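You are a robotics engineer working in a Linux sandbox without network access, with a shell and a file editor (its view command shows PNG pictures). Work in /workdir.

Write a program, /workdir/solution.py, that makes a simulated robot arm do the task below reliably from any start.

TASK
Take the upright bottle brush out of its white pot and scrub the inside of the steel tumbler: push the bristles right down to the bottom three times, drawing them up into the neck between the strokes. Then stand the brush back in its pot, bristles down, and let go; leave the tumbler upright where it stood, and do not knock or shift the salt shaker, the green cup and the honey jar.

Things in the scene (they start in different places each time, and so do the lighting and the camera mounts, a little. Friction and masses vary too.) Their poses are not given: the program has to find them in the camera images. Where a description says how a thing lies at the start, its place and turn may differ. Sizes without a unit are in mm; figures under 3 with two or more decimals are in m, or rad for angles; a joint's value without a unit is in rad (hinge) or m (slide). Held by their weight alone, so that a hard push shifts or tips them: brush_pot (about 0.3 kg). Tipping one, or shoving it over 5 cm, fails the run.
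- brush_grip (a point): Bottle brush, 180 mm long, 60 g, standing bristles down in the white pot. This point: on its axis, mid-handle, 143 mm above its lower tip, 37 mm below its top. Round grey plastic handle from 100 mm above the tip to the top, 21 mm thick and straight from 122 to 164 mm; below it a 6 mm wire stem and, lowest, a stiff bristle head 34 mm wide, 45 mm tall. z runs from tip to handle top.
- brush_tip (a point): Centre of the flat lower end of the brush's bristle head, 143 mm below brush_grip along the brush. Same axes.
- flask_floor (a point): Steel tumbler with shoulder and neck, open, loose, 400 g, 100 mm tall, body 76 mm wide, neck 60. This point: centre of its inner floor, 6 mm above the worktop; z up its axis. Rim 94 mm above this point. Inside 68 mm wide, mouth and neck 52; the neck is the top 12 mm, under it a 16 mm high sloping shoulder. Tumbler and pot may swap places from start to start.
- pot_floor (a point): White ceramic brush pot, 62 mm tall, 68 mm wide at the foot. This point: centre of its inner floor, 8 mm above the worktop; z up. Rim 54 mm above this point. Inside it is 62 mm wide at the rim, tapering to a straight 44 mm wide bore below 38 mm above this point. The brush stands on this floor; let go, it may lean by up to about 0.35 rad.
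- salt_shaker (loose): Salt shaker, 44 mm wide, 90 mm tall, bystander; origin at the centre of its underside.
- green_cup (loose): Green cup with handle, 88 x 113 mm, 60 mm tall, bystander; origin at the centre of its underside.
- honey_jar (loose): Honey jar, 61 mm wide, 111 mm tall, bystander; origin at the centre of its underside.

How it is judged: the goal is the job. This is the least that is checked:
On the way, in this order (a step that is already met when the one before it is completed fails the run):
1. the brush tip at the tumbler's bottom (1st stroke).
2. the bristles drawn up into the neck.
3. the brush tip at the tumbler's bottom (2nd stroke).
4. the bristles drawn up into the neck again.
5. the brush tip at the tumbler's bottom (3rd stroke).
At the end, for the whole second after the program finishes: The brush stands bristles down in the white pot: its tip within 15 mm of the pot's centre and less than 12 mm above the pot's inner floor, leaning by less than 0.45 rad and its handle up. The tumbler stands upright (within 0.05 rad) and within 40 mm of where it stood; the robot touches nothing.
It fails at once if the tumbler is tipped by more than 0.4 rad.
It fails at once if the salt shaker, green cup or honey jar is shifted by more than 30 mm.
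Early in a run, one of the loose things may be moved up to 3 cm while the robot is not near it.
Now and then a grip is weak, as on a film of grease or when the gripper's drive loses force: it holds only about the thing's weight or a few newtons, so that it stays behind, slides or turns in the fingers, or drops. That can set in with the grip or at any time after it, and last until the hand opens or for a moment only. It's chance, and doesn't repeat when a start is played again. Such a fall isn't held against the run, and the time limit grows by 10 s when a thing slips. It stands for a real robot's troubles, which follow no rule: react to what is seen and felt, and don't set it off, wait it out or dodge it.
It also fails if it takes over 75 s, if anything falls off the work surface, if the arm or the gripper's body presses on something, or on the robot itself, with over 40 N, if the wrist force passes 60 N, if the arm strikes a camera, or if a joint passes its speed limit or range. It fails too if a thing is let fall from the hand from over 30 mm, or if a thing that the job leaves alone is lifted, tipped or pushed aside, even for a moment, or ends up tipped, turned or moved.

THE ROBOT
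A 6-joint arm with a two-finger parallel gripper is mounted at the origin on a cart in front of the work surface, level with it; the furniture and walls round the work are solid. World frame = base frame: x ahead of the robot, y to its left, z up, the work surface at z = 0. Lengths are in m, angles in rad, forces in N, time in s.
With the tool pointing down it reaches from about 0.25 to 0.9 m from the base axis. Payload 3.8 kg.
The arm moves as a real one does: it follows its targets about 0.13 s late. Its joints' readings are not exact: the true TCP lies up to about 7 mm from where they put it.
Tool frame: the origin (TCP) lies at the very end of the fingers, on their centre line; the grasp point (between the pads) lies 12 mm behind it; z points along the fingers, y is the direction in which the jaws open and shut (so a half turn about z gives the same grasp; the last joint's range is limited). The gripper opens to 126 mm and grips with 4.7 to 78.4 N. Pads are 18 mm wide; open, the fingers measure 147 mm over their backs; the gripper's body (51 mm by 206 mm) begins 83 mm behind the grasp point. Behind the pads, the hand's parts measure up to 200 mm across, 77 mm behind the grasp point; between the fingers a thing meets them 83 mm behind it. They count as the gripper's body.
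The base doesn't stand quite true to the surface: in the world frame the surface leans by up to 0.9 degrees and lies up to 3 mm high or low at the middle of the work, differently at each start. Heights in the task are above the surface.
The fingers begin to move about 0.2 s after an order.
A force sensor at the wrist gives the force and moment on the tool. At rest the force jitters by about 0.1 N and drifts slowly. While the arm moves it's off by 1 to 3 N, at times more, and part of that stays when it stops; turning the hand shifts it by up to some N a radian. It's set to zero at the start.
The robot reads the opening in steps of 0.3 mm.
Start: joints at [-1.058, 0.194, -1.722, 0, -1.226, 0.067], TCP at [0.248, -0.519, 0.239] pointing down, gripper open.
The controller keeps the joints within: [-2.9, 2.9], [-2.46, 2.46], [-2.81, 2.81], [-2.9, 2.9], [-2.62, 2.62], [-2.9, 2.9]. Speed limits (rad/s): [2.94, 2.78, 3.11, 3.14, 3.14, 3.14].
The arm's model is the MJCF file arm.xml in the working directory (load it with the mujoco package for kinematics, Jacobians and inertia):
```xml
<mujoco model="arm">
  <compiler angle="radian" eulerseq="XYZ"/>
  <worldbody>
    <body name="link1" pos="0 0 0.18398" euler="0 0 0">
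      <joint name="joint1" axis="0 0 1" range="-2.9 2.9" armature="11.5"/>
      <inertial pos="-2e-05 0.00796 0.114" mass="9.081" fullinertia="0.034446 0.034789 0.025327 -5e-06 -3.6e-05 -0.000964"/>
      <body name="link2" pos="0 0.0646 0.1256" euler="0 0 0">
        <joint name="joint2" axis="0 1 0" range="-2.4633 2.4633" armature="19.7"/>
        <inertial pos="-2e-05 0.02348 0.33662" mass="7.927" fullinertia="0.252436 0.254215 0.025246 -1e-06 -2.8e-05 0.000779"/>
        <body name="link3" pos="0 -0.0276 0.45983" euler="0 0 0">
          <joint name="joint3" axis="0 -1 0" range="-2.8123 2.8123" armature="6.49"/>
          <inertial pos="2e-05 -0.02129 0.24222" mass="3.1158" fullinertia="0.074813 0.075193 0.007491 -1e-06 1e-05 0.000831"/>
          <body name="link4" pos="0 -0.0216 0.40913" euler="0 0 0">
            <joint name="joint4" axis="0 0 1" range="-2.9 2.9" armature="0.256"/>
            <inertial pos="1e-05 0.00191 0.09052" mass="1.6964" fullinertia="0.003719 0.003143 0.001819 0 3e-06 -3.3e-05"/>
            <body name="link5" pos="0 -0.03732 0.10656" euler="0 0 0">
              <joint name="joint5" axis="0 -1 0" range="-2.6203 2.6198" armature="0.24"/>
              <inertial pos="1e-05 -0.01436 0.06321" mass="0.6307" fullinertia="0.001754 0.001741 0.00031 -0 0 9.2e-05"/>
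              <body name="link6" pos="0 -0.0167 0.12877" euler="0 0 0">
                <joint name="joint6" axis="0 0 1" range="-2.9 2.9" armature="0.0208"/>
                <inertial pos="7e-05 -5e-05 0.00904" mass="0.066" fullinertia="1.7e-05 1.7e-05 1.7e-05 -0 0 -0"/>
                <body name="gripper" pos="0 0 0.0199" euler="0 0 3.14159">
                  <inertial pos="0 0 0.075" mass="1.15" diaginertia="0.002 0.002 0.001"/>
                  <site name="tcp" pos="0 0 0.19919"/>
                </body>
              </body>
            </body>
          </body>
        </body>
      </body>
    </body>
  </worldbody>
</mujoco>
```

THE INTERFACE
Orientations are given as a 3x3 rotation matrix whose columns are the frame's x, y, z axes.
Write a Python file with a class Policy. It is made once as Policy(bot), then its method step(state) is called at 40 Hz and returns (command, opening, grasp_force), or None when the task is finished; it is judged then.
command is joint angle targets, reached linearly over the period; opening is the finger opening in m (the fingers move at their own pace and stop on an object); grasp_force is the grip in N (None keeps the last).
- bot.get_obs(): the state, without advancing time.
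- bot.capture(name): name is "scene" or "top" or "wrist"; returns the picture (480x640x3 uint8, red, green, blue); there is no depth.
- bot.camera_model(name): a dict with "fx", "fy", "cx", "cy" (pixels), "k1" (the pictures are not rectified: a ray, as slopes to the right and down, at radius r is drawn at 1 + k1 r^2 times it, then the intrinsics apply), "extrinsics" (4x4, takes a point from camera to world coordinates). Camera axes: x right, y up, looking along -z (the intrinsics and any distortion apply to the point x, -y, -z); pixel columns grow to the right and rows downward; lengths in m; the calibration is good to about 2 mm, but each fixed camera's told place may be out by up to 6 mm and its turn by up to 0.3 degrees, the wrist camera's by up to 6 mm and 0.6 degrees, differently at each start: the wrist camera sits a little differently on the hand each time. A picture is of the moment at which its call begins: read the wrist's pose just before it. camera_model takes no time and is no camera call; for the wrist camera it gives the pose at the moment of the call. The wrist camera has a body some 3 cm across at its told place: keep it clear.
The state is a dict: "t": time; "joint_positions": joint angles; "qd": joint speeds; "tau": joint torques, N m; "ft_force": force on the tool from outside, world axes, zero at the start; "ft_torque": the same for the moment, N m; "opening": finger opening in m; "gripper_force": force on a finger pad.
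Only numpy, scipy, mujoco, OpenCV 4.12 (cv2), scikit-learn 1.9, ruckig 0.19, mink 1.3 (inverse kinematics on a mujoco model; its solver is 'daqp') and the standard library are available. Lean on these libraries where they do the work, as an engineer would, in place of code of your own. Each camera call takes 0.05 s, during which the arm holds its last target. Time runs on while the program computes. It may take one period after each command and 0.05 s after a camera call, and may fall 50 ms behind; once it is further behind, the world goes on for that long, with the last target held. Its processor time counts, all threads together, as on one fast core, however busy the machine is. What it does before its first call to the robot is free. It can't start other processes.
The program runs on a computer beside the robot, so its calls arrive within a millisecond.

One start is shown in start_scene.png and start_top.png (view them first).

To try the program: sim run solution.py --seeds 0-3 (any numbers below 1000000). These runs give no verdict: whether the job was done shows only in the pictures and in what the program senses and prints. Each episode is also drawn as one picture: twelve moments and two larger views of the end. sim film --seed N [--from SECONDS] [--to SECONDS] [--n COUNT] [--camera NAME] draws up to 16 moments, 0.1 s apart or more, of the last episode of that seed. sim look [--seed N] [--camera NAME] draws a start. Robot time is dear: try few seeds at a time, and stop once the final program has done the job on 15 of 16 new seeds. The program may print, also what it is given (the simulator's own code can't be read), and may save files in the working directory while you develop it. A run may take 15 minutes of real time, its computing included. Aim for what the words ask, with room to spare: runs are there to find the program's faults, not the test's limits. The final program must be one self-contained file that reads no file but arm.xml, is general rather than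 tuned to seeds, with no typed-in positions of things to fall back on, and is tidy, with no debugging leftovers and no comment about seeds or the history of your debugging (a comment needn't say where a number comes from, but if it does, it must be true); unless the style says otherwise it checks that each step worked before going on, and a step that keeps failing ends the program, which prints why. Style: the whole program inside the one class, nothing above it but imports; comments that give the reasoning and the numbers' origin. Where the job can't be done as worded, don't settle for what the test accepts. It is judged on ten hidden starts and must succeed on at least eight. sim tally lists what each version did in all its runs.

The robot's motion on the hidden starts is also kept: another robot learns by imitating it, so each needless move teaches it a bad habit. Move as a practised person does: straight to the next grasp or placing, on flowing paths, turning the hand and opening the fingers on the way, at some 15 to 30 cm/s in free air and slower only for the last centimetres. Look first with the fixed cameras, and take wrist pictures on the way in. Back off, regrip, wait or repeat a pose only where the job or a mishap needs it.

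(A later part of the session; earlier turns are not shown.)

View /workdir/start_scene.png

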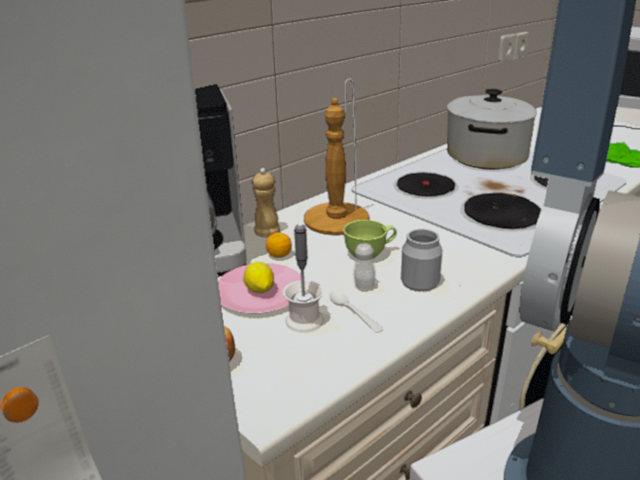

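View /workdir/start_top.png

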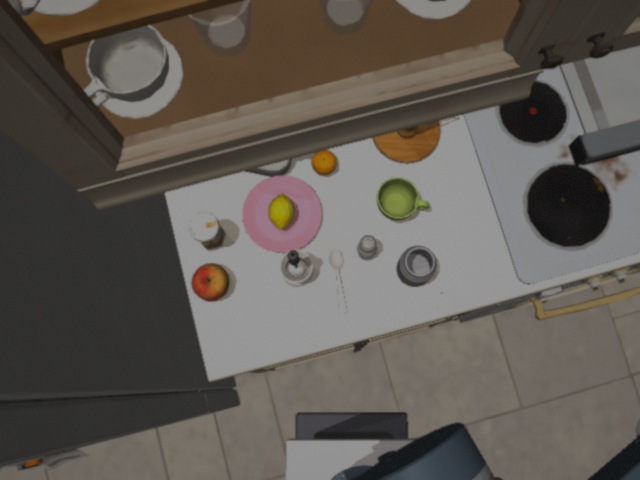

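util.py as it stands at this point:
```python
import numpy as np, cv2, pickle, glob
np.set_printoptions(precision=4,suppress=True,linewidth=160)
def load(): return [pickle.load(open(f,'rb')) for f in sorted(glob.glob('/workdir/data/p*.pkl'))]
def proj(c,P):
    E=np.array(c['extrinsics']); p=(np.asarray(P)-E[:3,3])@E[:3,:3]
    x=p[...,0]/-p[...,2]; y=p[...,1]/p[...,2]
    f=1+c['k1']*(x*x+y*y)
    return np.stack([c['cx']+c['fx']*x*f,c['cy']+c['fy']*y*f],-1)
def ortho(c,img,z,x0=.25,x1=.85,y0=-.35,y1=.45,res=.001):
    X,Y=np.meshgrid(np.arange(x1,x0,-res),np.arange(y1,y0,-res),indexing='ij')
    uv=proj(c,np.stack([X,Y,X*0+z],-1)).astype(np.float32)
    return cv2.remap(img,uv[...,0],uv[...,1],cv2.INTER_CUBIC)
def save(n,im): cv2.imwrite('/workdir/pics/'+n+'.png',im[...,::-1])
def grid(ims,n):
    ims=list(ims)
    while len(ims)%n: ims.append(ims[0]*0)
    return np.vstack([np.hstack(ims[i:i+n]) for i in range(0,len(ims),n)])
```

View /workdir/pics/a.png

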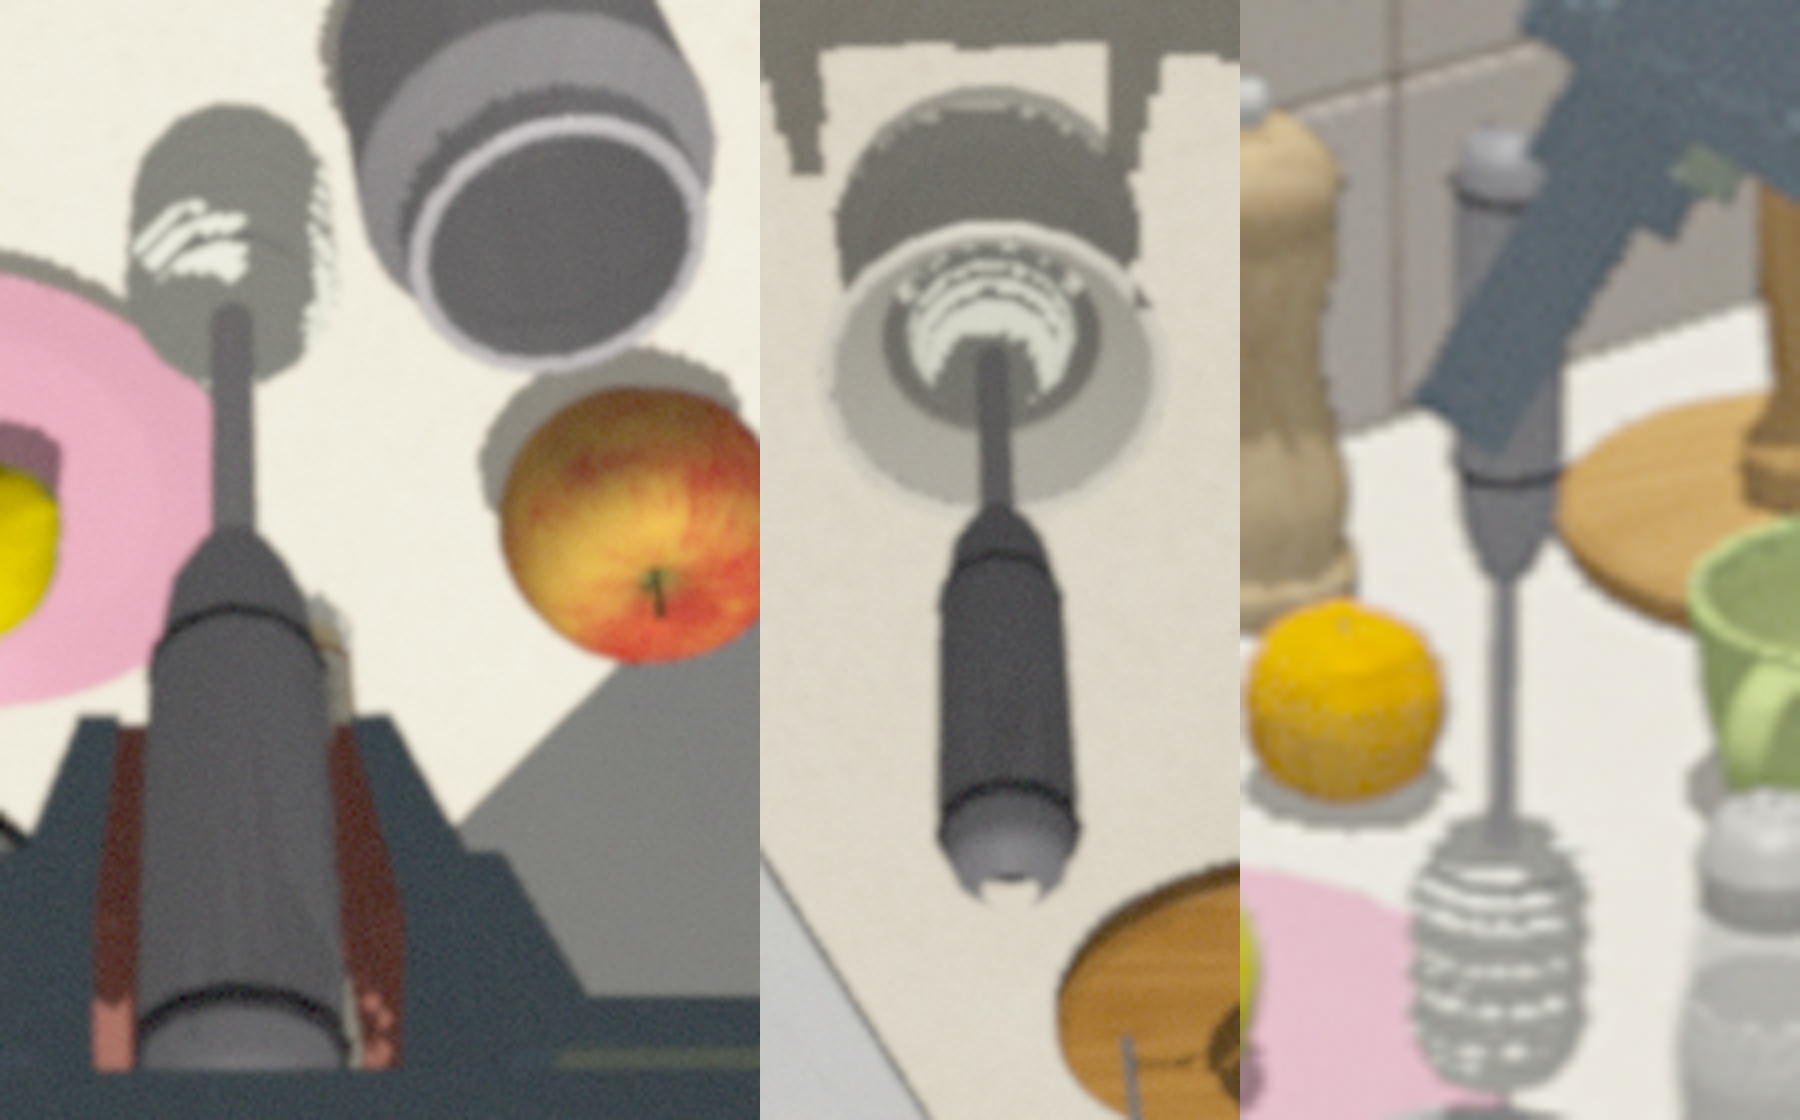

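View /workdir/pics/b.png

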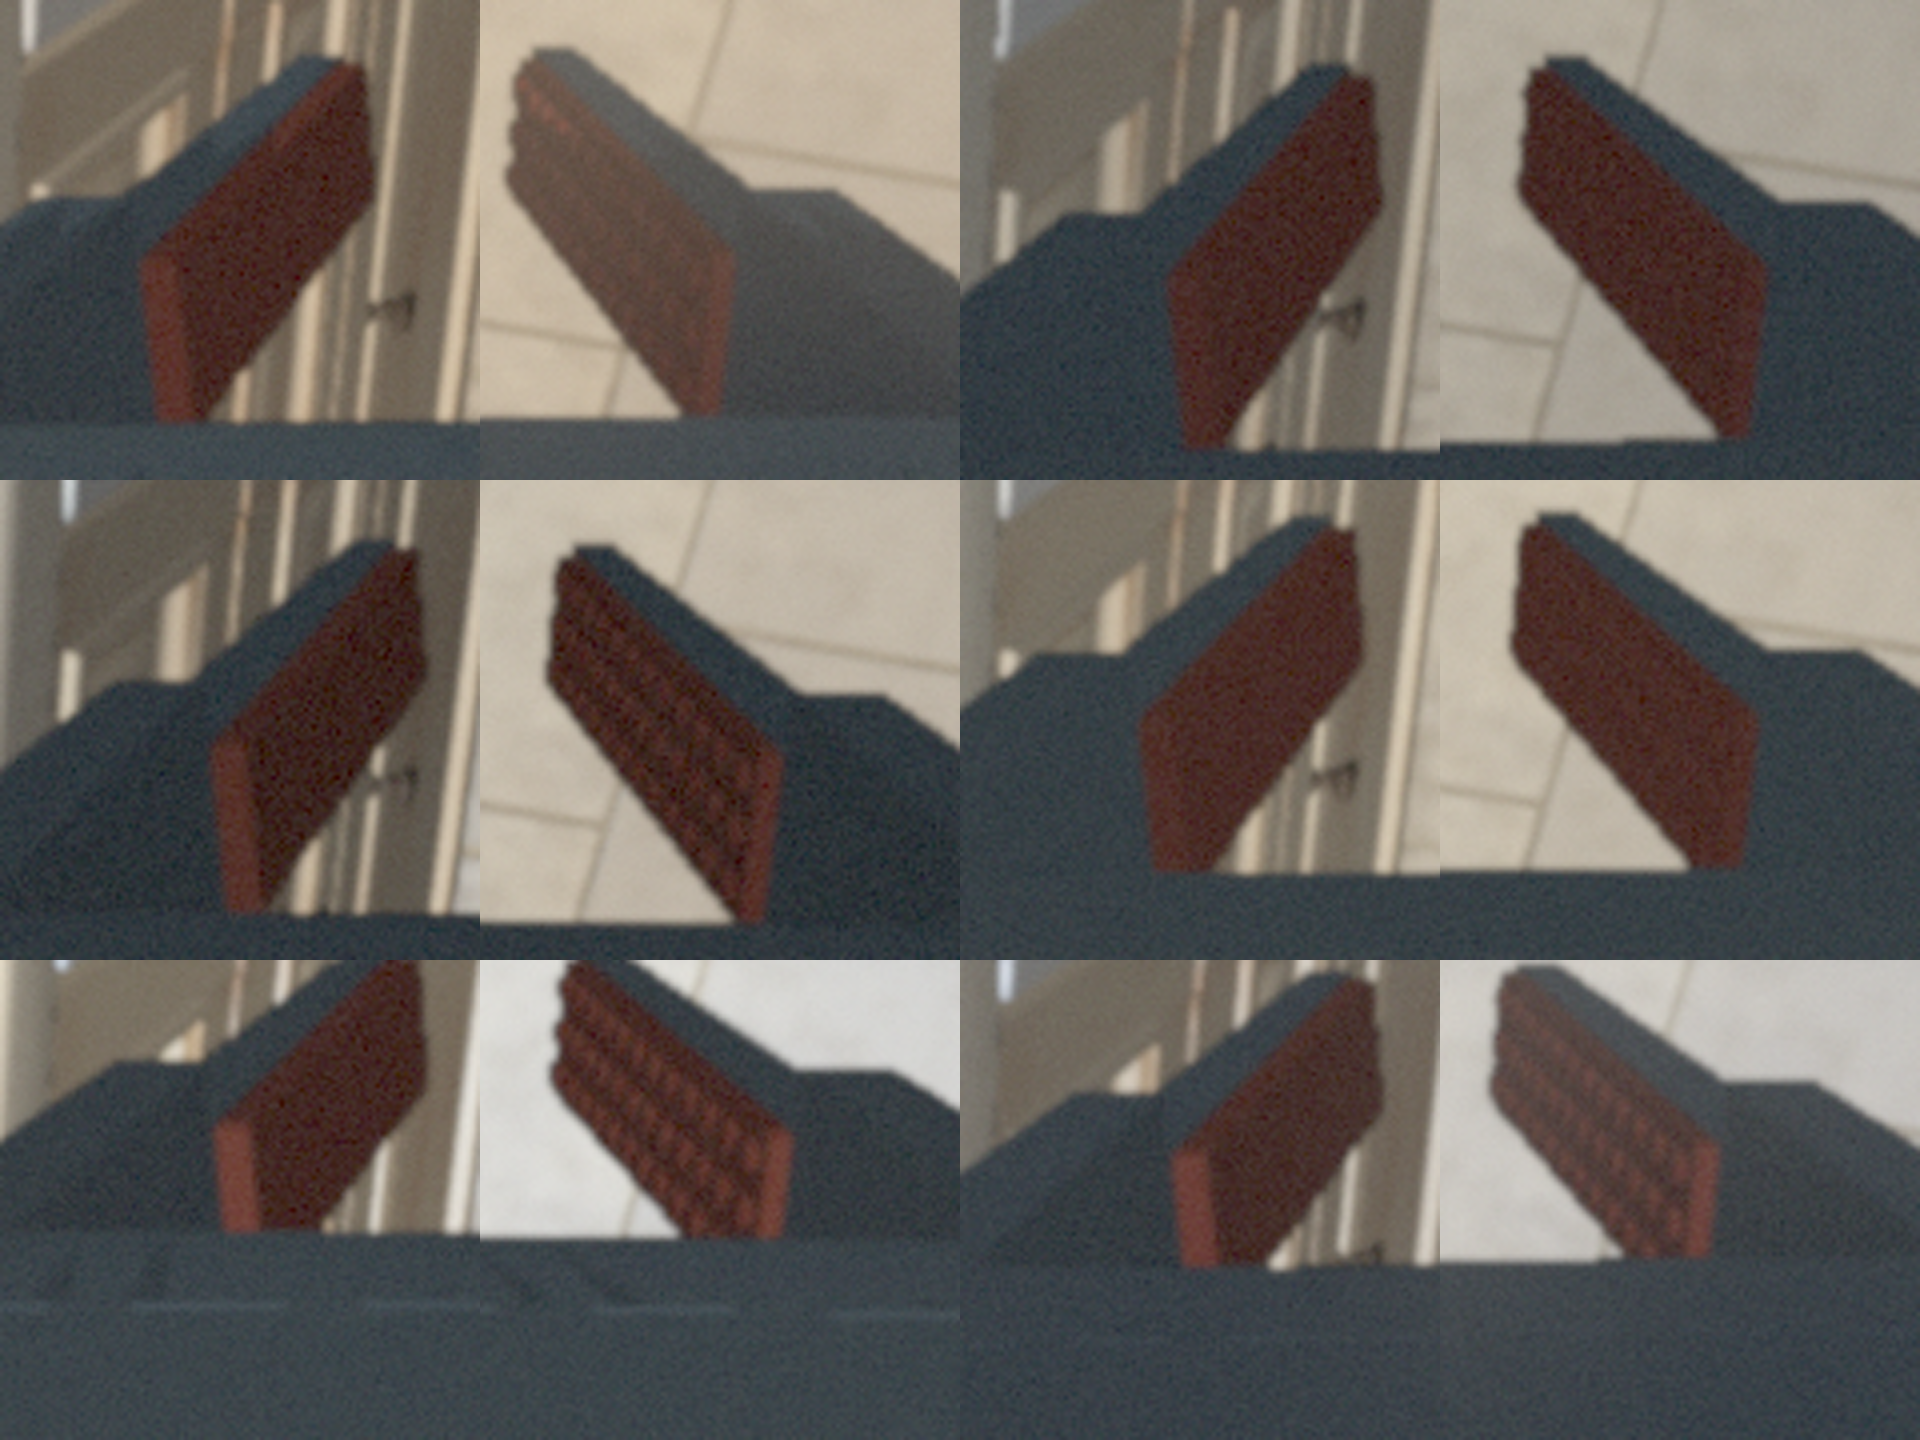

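```bash
cd /workdir; cat > core.py <<'E'
from types import SimpleNamespace
import cv2, mujoco, numpy as np
from scipy.spatial.transform import Rotation
class Core:
    UP = np.array([0.0, 0.0, 1.0])
    @staticmethod
    def _turned(flanks, rings):
        rows = []
        for r0, z0, r1, z1, count in flanks:
            for s in (np.arange(count) + 0.5) / count:
                for side in (-1, 1):
                    rows.append((r0 + s * (r1 - r0), z0 + s * (z1 - z0), (r1 - r0) / (z1 - z0), side, 1, 0))
        for r, z, slope, count, line in rings:
            span = np.pi if slope is None else 2.0
            for a in ((np.arange(count) + 0.5) / count * 2 - 1) * span:
                rows.append((r, z, np.nan if slope is None else slope, a, 0, line))
        r, z, slope, a, flank, line = np.array(rows, np.float32).T
        r, z, flank = r / 1000, z / 1000, flank > 0

        def outline(view, origin, frame):
            axis = frame[:, :, 2]
            sight = view.eye - origin
            h = np.sum(sight * axis, 1, keepdims=True)
            dist = np.linalg.norm(sight - h * axis, axis=1, keepdims=True)
            u = (sight - h * axis) / dist
            basis = np.stack([u, np.cross(axis, u), axis], 2)
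            graze = (r + slope * (h.astype(np.float32) - z)) / dist.astype(np.float32)
            c = np.where(flank, np.clip(graze, -1, 1), np.cos(a))
            s = np.where(flank, a * np.sqrt(1 - c * c), np.sin(a))
            seen = np.where(flank, np.abs(graze) < 1, ~(c < graze))
            points = np.stack([r * c, r * s, z + 0 * c], 1)
            along = np.stack([np.where(flank, slope * c, -s), np.where(flank, slope * s, c), flank + 0 * c], 1)
            return basis, points, along, seen, line > 0
        return outline

    def _view(self, model, image, R=None, eye=None, slack=3.0):
        E = np.array(model["extrinsics"])
        if R is None: R, eye = E[:3, :3] * [1, -1, -1], E[:3, 3]
        img = cv2.GaussianBlur(cv2.sqrt(image.astype(np.float32)), (0, 0), 0.8)
        gx, gy = (cv2.Sobel(img, -1, i, 1 - i, scale=1 / 8) for i in (1, 0))
        mean = np.full((1, 3), 1 / 3, np.float32)
        xx, yy, xy = (cv2.transform(g, mean) for g in (gx * gx, gy * gy, gx * gy))
        size = cv2.sqrt(xx + yy) + 1e-6
        gain = 1 / (size * (size + 0.25))
        field = cv2.GaussianBlur(cv2.merge([(xx - yy) * gain, 2 * xy * gain]), (0, 0), 1.0)
        return SimpleNamespace(model=model, R=R, eye=eye, img=img, field=field, slack=slack, free=np.ones(image.shape[:2], np.uint8))

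    @staticmethod
    def _pixels(view, x, y):
        m = view.model
        k = 1 + np.float32(m["k1"]) * np.minimum(x * x + y * y, 1)
        return (float(m["cx"]) + float(m["fx"]) * k * x).astype(np.float32), (float(m["cy"]) + float(m["fy"]) * k * y).astype(np.float32)

    def _draw(self, view, shape, origin, frame):
        basis, points, along, seen, line = shape(view, origin, frame)
        M = (view.R.T @ basis).astype(np.float32)
        p = M @ points + ((origin - view.eye) @ view.R).astype(np.float32)[:, :, None]
        t = M @ along
        x, y = p[:, 0] / p[:, 2], p[:, 1] / p[:, 2]
        nx, ny = t[:, 1] - y * t[:, 2], x * t[:, 2] - t[:, 0]
        norm = np.sqrt(nx * nx + ny * ny) + 1e-9
        u, v = self._pixels(view, x, y)
        seen = seen & (cv2.remap(view.free, u, v, cv2.INTER_NEAREST) > 0)
        return SimpleNamespace(u=u, v=v, nx=nx / norm, ny=ny / norm, p=p, seen=seen, line=line)

    def _score(self, view, shape, origin, frame):
        d = self._draw(view, shape, origin, frame)
        f = cv2.remap(view.field, d.u, d.v, cv2.INTER_LINEAR)
        match = np.maximum(f[..., 0] * (d.nx * d.nx - d.ny * d.ny) + f[..., 1] * 2 * d.nx * d.ny, 0)
        return (match * d.seen).sum(1) / np.maximum(d.seen.sum(1), 0.4 * d.seen.shape[1])

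    def _edges(self, view, shape, origin, frame, shift, reach):
        d = self._draw(view, shape, origin[None], frame[None])
        k = d.seen[0]
        if k.sum() < 4: return np.zeros((0, 3)), np.zeros((0, 2)), np.zeros(0), np.zeros(0), None
        n = np.c_[d.nx[0, k], d.ny[0, k]]
        s = np.arange(-reach - 2, reach + 2.1, 0.5)
        at = ((np.c_[d.u[0, k], d.v[0, k]] + shift)[:, None] + s[:, None] * n[:, None]).astype(np.float32)
        strip = cv2.remap(view.img, at, None, cv2.INTER_CUBIC, borderMode=cv2.BORDER_REPLICATE)
        step = np.sqrt(np.mean((strip[:, 4:-2] - strip[:, 2:-4]) ** 2, 2))
        grey = strip.mean(2)
        dark = np.maximum(np.minimum(grey[:, :-6], grey[:, 6:]) - grey[:, 3:-3], 0)
        g = np.where(d.line[k, None], dark, step)
        lo, mid, hi, s = g[:, :-2], g[:, 1:-1], g[:, 2:], s[4:-4]
        merit = (mid >= lo) * (mid > hi) * mid / (mid + 0.3) * np.exp(-0.5 * (s / reach) ** 2)
        i = np.arange(len(g)), merit.argmax(1)
        offset = s[i[1]] + np.clip(0.25 * (hi[i] - lo[i]) / np.maximum(2 * mid[i] - lo[i] - hi[i], 1e-6), -.25, .25)
        weight = (merit[i] > 0) * mid[i] ** 2 / (mid[i] ** 2 + 0.15 ** 2)
        return d.p[0].T[k].astype(float), n, offset, weight, (np.flatnonzero(k), at[:,len(at[0])//2])

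    def _fit(self, views, shape, origin, frame, sigma, reaches=(5, 4, 3, 2, 2, 2), pivot=0.0):
        prior = 1 / np.r_[sigma, np.repeat([v.slack for v in views], 2)] ** 2
        x = np.zeros(len(prior))
        centre0, frame0 = origin + pivot * frame[:, 2], frame
        for reach in reaches:
            H, b = np.diag(prior), -prior * x
            good = total = 0
            for i, view in enumerate(views):
                cols = slice(6 + 2 * i, 8 + 2 * i)
                p, n, offset, weight, _ = self._edges(view, shape, origin, frame, x[cols], reach)
                pull = np.c_[n, -np.sum(n * p[:, :2], 1) / p[:, 2]] * (view.model["fx"] / p[:, 2:]) @ view.R.T
                arm = p @ view.R.T + view.eye - centre0 - x[:3]
                J = np.zeros((len(p), len(x)))
                J[:, :3], J[:, 3:6], J[:, cols] = pull, np.cross(arm, pull), n
                w = weight / (1 + (offset / (0.35 * reach)) ** 2) / 0.7 ** 2
                H += J.T @ (J * w[:, None])
                b += J.T @ (w * offset)
                good, total = good + weight @ (np.abs(offset) < 1), total + len(p)
            x += np.linalg.solve(H, b)
            frame = Rotation.from_rotvec(x[3:6]).as_matrix() @ frame0
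            origin = centre0 + x[:3] - pivot * frame[:, 2]
        self.cov=np.linalg.inv(H)
        return origin, frame, good / max(total, 20)

    @staticmethod
    def _hand_outline(half, eye, segs):
        P,T=[],[]
        for a,b,n,mirror in segs:
            a,b=np.array(a)/1000,np.array(b)/1000
            for sg in ((1,-1) if mirror else (1,)):
                for s in (np.arange(n)+.5)/n:
                    P.append((a+s*(b-a)+[0,half*mirror,0])*[1,sg,1]-eye);T.append((b-a)*[1,sg,1])
        P,T=(np.array(x,np.float32).T[None] for x in(P,T))
        n=P.shape[2]
        return lambda view,origin,frame:(frame,P,T,np.ones((1,n),bool),np.zeros(n,bool))
E
cat > cal.py <<'E'
from util import *
from core import *
import time
C=Core();D=load()
E=np.array([[-0.0004,0.9718,0.236,0.0707],[1,0.0003,0.0006,-0.0032],[0.0006,0.236,-0.9718,-0.1801]])
R=Rotation.from_matrix(E[:,:3]*[1,-1,-1]).as_matrix();eye=E[:,3]
def ov(v,img,shape,o,F,f=4):
    I=cv2.resize((255*(img/255.)**.6).astype(np.uint8),None,fx=f,fy=f,interpolation=cv2.INTER_CUBIC)
    d=C._draw(v,shape,o[None],F[None])
    for a,b in zip(d.u[d.seen],d.v[d.seen]):cv2.circle(I,(int(round((a+.5)*f-.5)),int(round((b+.5)*f-.5))),1,(0,255,0),-1)
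    return I
if __name__=='__main__':
  import sys
  segs=[((-9,0,-2),(-9,0,-32),8,1),((-7,0,0),(7,0,0),6,1),((9,10.5,-2),(9,10.5,-30),8,1),((9,4,0),(9,9,0),3,1),((9,12,-37),(9,19,-37),4,1),((25.5,-25,-104),(25.5,25,-104),12,0)]
  ims=[];X=[];res=[]
  g=np.arange(-.007,.0071,.001);G=np.stack(np.meshgrid(g,g,g[::2]),-1).reshape(-1,3)
  for d in D:
    t=time.time();v=C._view(*d['wrist'],R,eye,.01)
    s0=C._hand_outline(.063,eye,segs[:4]);s1=C._hand_outline(.063,eye,segs)
    sc=C._score(v,s0,eye+G,np.eye(3)[None]);o=eye+G[sc.argmax()]
    o,F,q=C._fit([v],s0,o,np.eye(3),[.003]*3+[.005]*3)
    X.append(np.r_[(o-eye)*1000,Rotation.from_matrix(F).as_rotvec()*1000,q,sc.max(),time.time()-t]);ims.append(ov(v,d['wrist'][1],s1,o,F,3)[780:1200])
    p,n,off,w,_=C._edges(v,s1,o,F,0,14);res.append([np.median(off[k]) for k in np.split(np.arange(len(off)),np.cumsum([8,8,6,6,8,8,3,3,4,4]))])
  print(np.array(X).round(2),np.mean(X,0),np.std(X,0));print(np.array(res).round(1));save('a',grid(ims[:4],1))
E
python cal.py
```

View /workdir/pics/a.png

```text
[[-1.77 -1.9  -0.91  2.95 -2.93 -5.15  0.65  0.49  0.11]
 [-7.29  6.32  4.88  2.52 -0.76 -3.41  0.56  0.52  0.09]
 [-7.66  5.52  6.72  1.34  1.65 -4.07  0.64  0.5   0.06]
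 [-2.74  5.36  5.36  2.18 -0.43 -2.7   0.63  0.53  0.06]
 [ 1.53  6.14  8.09  1.97  0.2  -4.2   0.58  0.55  0.07]
 [ 0.79  0.94  1.34  1.16 -1.38 -0.53  0.55  0.48  0.08]
 [-3.47  7.31  4.1   0.93 -0.28 -0.55  0.58  0.54  0.07]
 [-3.41  4.05  7.75 -1.01  1.03  1.89  0.6   0.52  0.08]
 [-0.85  0.08 -1.97 -0.94 -1.32  1.85  0.68  0.53  0.07]
 [-2.98  7.5   5.77  0.89  0.33 -3.33  0.58  0.52  0.07]
 [-2.66 -2.03  2.13  2.97 -2.11 -5.66  0.55  0.5   0.06]
 [-5.42  2.64 -1.09 -2.52 -0.03  2.86  0.47  0.47  0.07]
 [ 0.63  4.65 -6.    4.69 -0.81 -7.51  0.59  0.47  0.07]
 [-1.11  4.04  3.79 -0.6  -0.21 -1.69  0.61  0.53  0.06]
 [-5.72  6.18  6.19  2.68  0.32 -4.94  0.64  0.51  0.04]
 [ 1.23 -3.5  -3.89  0.33 -2.38 -0.29  0.59  0.48  0.04]
 [-6.64  4.29  5.4  -1.89  0.74  3.97  0.59  0.46  0.05]
 [-1.52  5.32  6.33 -0.22  0.21  0.19  0.48  0.5   0.04]] [-2.7257  3.4944  3.0007  0.9685 -0.4536 -1.8478  0.5872  0.5055  0.0668] [2.8245 3.2818 4.0587 1.8558 1.1743 3.1331 0.0527 0.0254 0.0164]
[[ 0.2 -4.2  0.5  1.2 -5.  -0.6 -1.1  0.8 -2.3  1.7  2.1]
 [ 2.9 -1.2  0.   3.7 -0.4 -0.3  3.7  1.1  1.  -3.1  2.9]
 [ 0.   1.5  0.1  3.  -4.3  0.5 -0.1 -0.5 -4.2 -6.9 -0.2]
 [ 0.1 -0.4  0.   3.6 -3.9 -2.8  0.1  2.3 -2.4 -6.2 -3.8]
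 [ 0.2  0.2  0.1  2.6 -3.9 -8.8 -0.2 -0.7 -0.9 -6.3  0.9]
 [ 4.9 -3.1 -0.2  0.3 -0.3  0.6  3.6 -2.3  6.2 -3.7 13.8]
 [ 0.1  1.5  0.2  2.4 -3.5 -0.9 -0.1  2.3 -2.8 -2.  -5. ]
 [ 0.1  0.8 -0.1  0.6 -3.9 -5.2 -0.1 -3.4 -2.7 -4.6 -5. ]
 [ 0.  -4.5  0.1  4.3 -6.1  0.1 -2.1 -0.4 -3.6  1.1  2.5]
 [ 0.   1.2  0.   1.5 -3.3 -9.5  0.3  0.4 -3.5 -6.9 -5.9]
 [ 0.7 -4.4  0.2  4.1 -5.3  0.4 -1.3  0.2 -2.1  1.2  2.7]
 [ 4.2 -3.7 -0.2  0.1 -1.  -0.2  3.2 -3.8  3.6 -3.4  0.7]
 [ 0.5 -3.6  0.4  0.2 -5.7  0.6 -0.6 -2.9 -2.4 -2.6  7. ]
 [ 0.4 -0.3 -0.1  1.7 -3.9 -7.7  0.1 -8.  -2.4 -5.8 -3.7]
 [-0.  -0.2 -0.   3.8 -3.3 -9.3  0.1  5.3 -3.8 -6.2 -3.6]
 [ 0.3 -1.8  0.3 -0.  -5.2 -0.1 -1.5  0.3 -1.6  1.2  4.6]
 [-0.2  0.8 -0.  -1.4 -3.9 -6.2 -0.   4.1 -3.8 -6.  -5.5]
 [ 0.4  0.6  0.1  2.3 -2.1 -5.6  1.4  2.8 -0.8 -1.9 -2. ]]
```

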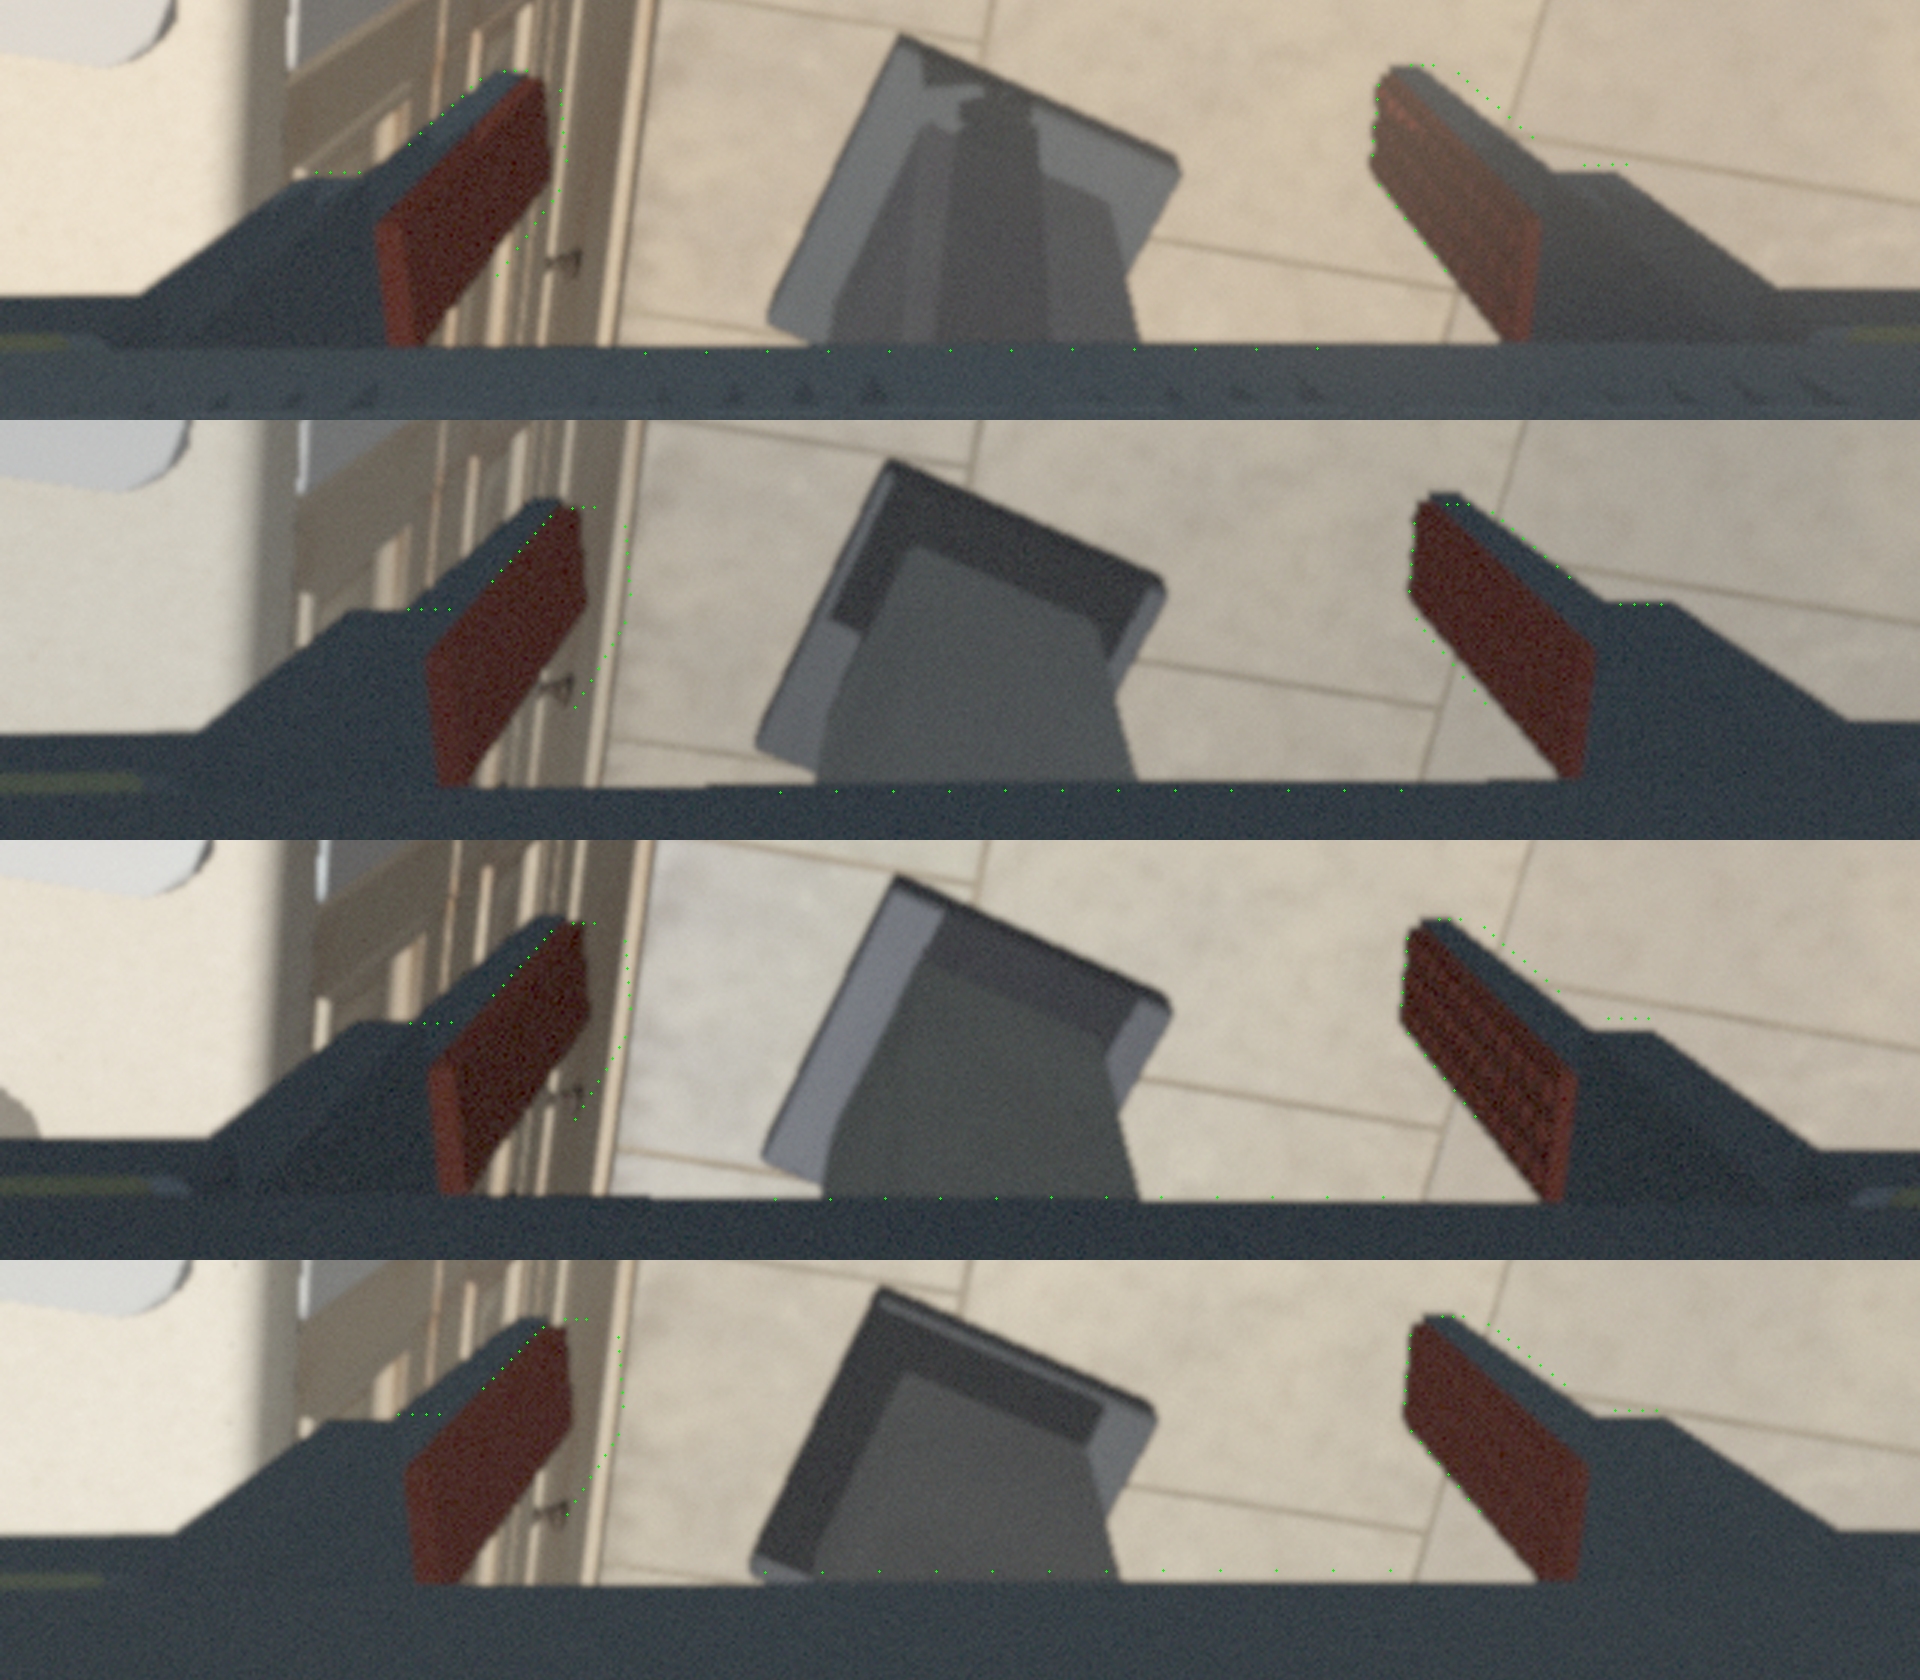

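```bash
cd /workdir; cat > cal2.py <<'E'
from cal import *
segs=[[(-8,0,-3),(-9,0,-30),8,1],[(-7,0,-1),(6,0,-1),6,1],[(9,7.3,-3),(9,10,-33),8,1],[(9,3.5,0),(9,6,0),3,1],[(9,12,-38),(9,16.5,-38),4,1],[(9,19,-41),(9,22,-58),6,1],[(25.5,-25,-104),(25.5,25,-104),12,0]]
g=np.arange(-.007,.0071,.001);G=np.stack(np.meshgrid(g,g,g[::2]),-1).reshape(-1,3)
V=[C._view(*d['wrist'],R,eye,.01) for d in D]
for it in range(4):
  ims=[];X=[];res=[]
  for d,v in zip(D,V):
    s0=C._hand_outline(.063,eye,segs[:5 if it==0 else 6]);s1=C._hand_outline(.063,eye,segs)
    sc=C._score(v,s0,eye+G,np.eye(3)[None]);o=eye+G[sc.argmax()]
    o,F,q=C._fit([v],s0,o,np.eye(3),[.003]*3+[.005]*3,(3,2,2))
    if it>1:o,F,q=C._fit([v],s1,o,F,[.003]*3+[.005]*3,(8,5,3,2,2))
    X.append(np.r_[(o-eye)*1000,Rotation.from_matrix(F).as_rotvec()*1000,q,sc.max()]);ims.append(ov(v,d['wrist'][1],s1,o,F,3)[780:1200])
    p,n,off,w,_=C._edges(v,s1,o,F,0,6);res.append((off[:,None]*n*p[:,2:]/410*1000))
  res=np.median(res,0)@R.T[:2];i=0
  for s in segs:
    n=s[2];r=res[i:i+n]*[1,1,1];i+=n
    if s[3]: r=(r+res[i:i+n]*[1,-1,1])/2;i+=n
    u=(np.arange(n)+.5)/n;c=np.polyfit(u,r,1 if s[3] and n>4 else 0)
    s[0]=tuple((np.array(s[0])+c[-1]).round(1).tolist());s[1]=tuple((np.array(s[1])+c.sum(0)).round(1).tolist())
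print(np.array(X).round(2),np.mean(X,0),np.std(X,0));print(segs);save('a',grid(ims[:4],1))
E
python cal2.py
```

View /workdir/pics/a.png

```text
[[-1.53 -4.38 -2.69 -2.59 -1.7  -5.73  0.92  0.7 ]
 [-2.25  4.4  -3.56 11.55 -2.81 -1.49  0.9   0.63]
 [-3.82  2.24 -1.1  -0.93 -0.19  7.27  0.92  0.66]
 [ 1.29  2.45 -4.68  8.13 -1.73  1.72  0.95  0.76]
 [ 4.92  3.1  -0.6   1.45  2.07  6.86  0.7   0.73]
 [ 2.37  1.63  2.11  5.6  -1.88 -2.84  0.89  0.68]
 [ 1.08  4.36 -6.4   9.67 -4.99  0.28  0.93  0.67]
 [ 1.4  -1.03 -3.55  0.24 -5.95 -4.    0.94  0.7 ]
 [-0.71 -1.27 -3.4  -3.74 -0.84  7.12  0.93  0.72]
 [-0.06  4.66 -4.28  5.76  5.35  3.12  0.93  0.68]
 [-2.77 -3.54  0.88  0.42  0.2  -4.21  0.96  0.74]
 [-3.89  2.66  0.35 -2.77 -1.65  3.89  0.9   0.68]
 [-0.15  4.62 -5.31  1.51  5.1   3.73  0.97  0.7 ]
 [ 2.76  1.55 -6.19  6.17 -0.5   3.77  0.92  0.73]
 [-2.17  3.85 -3.08  8.42  1.42  3.06  0.94  0.71]
 [ 2.48 -4.62 -5.53  0.65 -7.04  1.57  0.91  0.68]
 [-2.18  0.11 -4.91 -0.48 -3.26  4.06  0.89  0.68]
 [ 4.41  0.44 -6.75 -1.09 -0.53  9.05  0.87  0.67]] [ 0.0659  1.1798 -3.2612  2.6645 -1.0521  2.0695  0.9094  0.6945] [2.61   2.9824 2.5496 4.5611 3.1882 4.195  0.0564 0.03  ]
[[(-7.8, 0.2, -3.0), (-8.6, 0.7, -29.9), 8, 1], [(-7.0, 0.0, -1.0), (6.0, 0.1, -1.0), 6, 1], [(9.0, 7.3, -3.0), (8.6, 9.7, -33.1), 8, 1], [(9.0, 3.5, 0.0), (9.0, 6.0, 0.0), 3, 1], [(9.1, 12.0, -38.0), (9.1, 16.5, -38.0), 4, 1], [(8.2, 18.5, -41.2), (7.1, 21.0, -58.4), 6, 1], [(26.6, -25.0, -103.8), (26.6, 25.0, -103.8), 12, 0]]
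```

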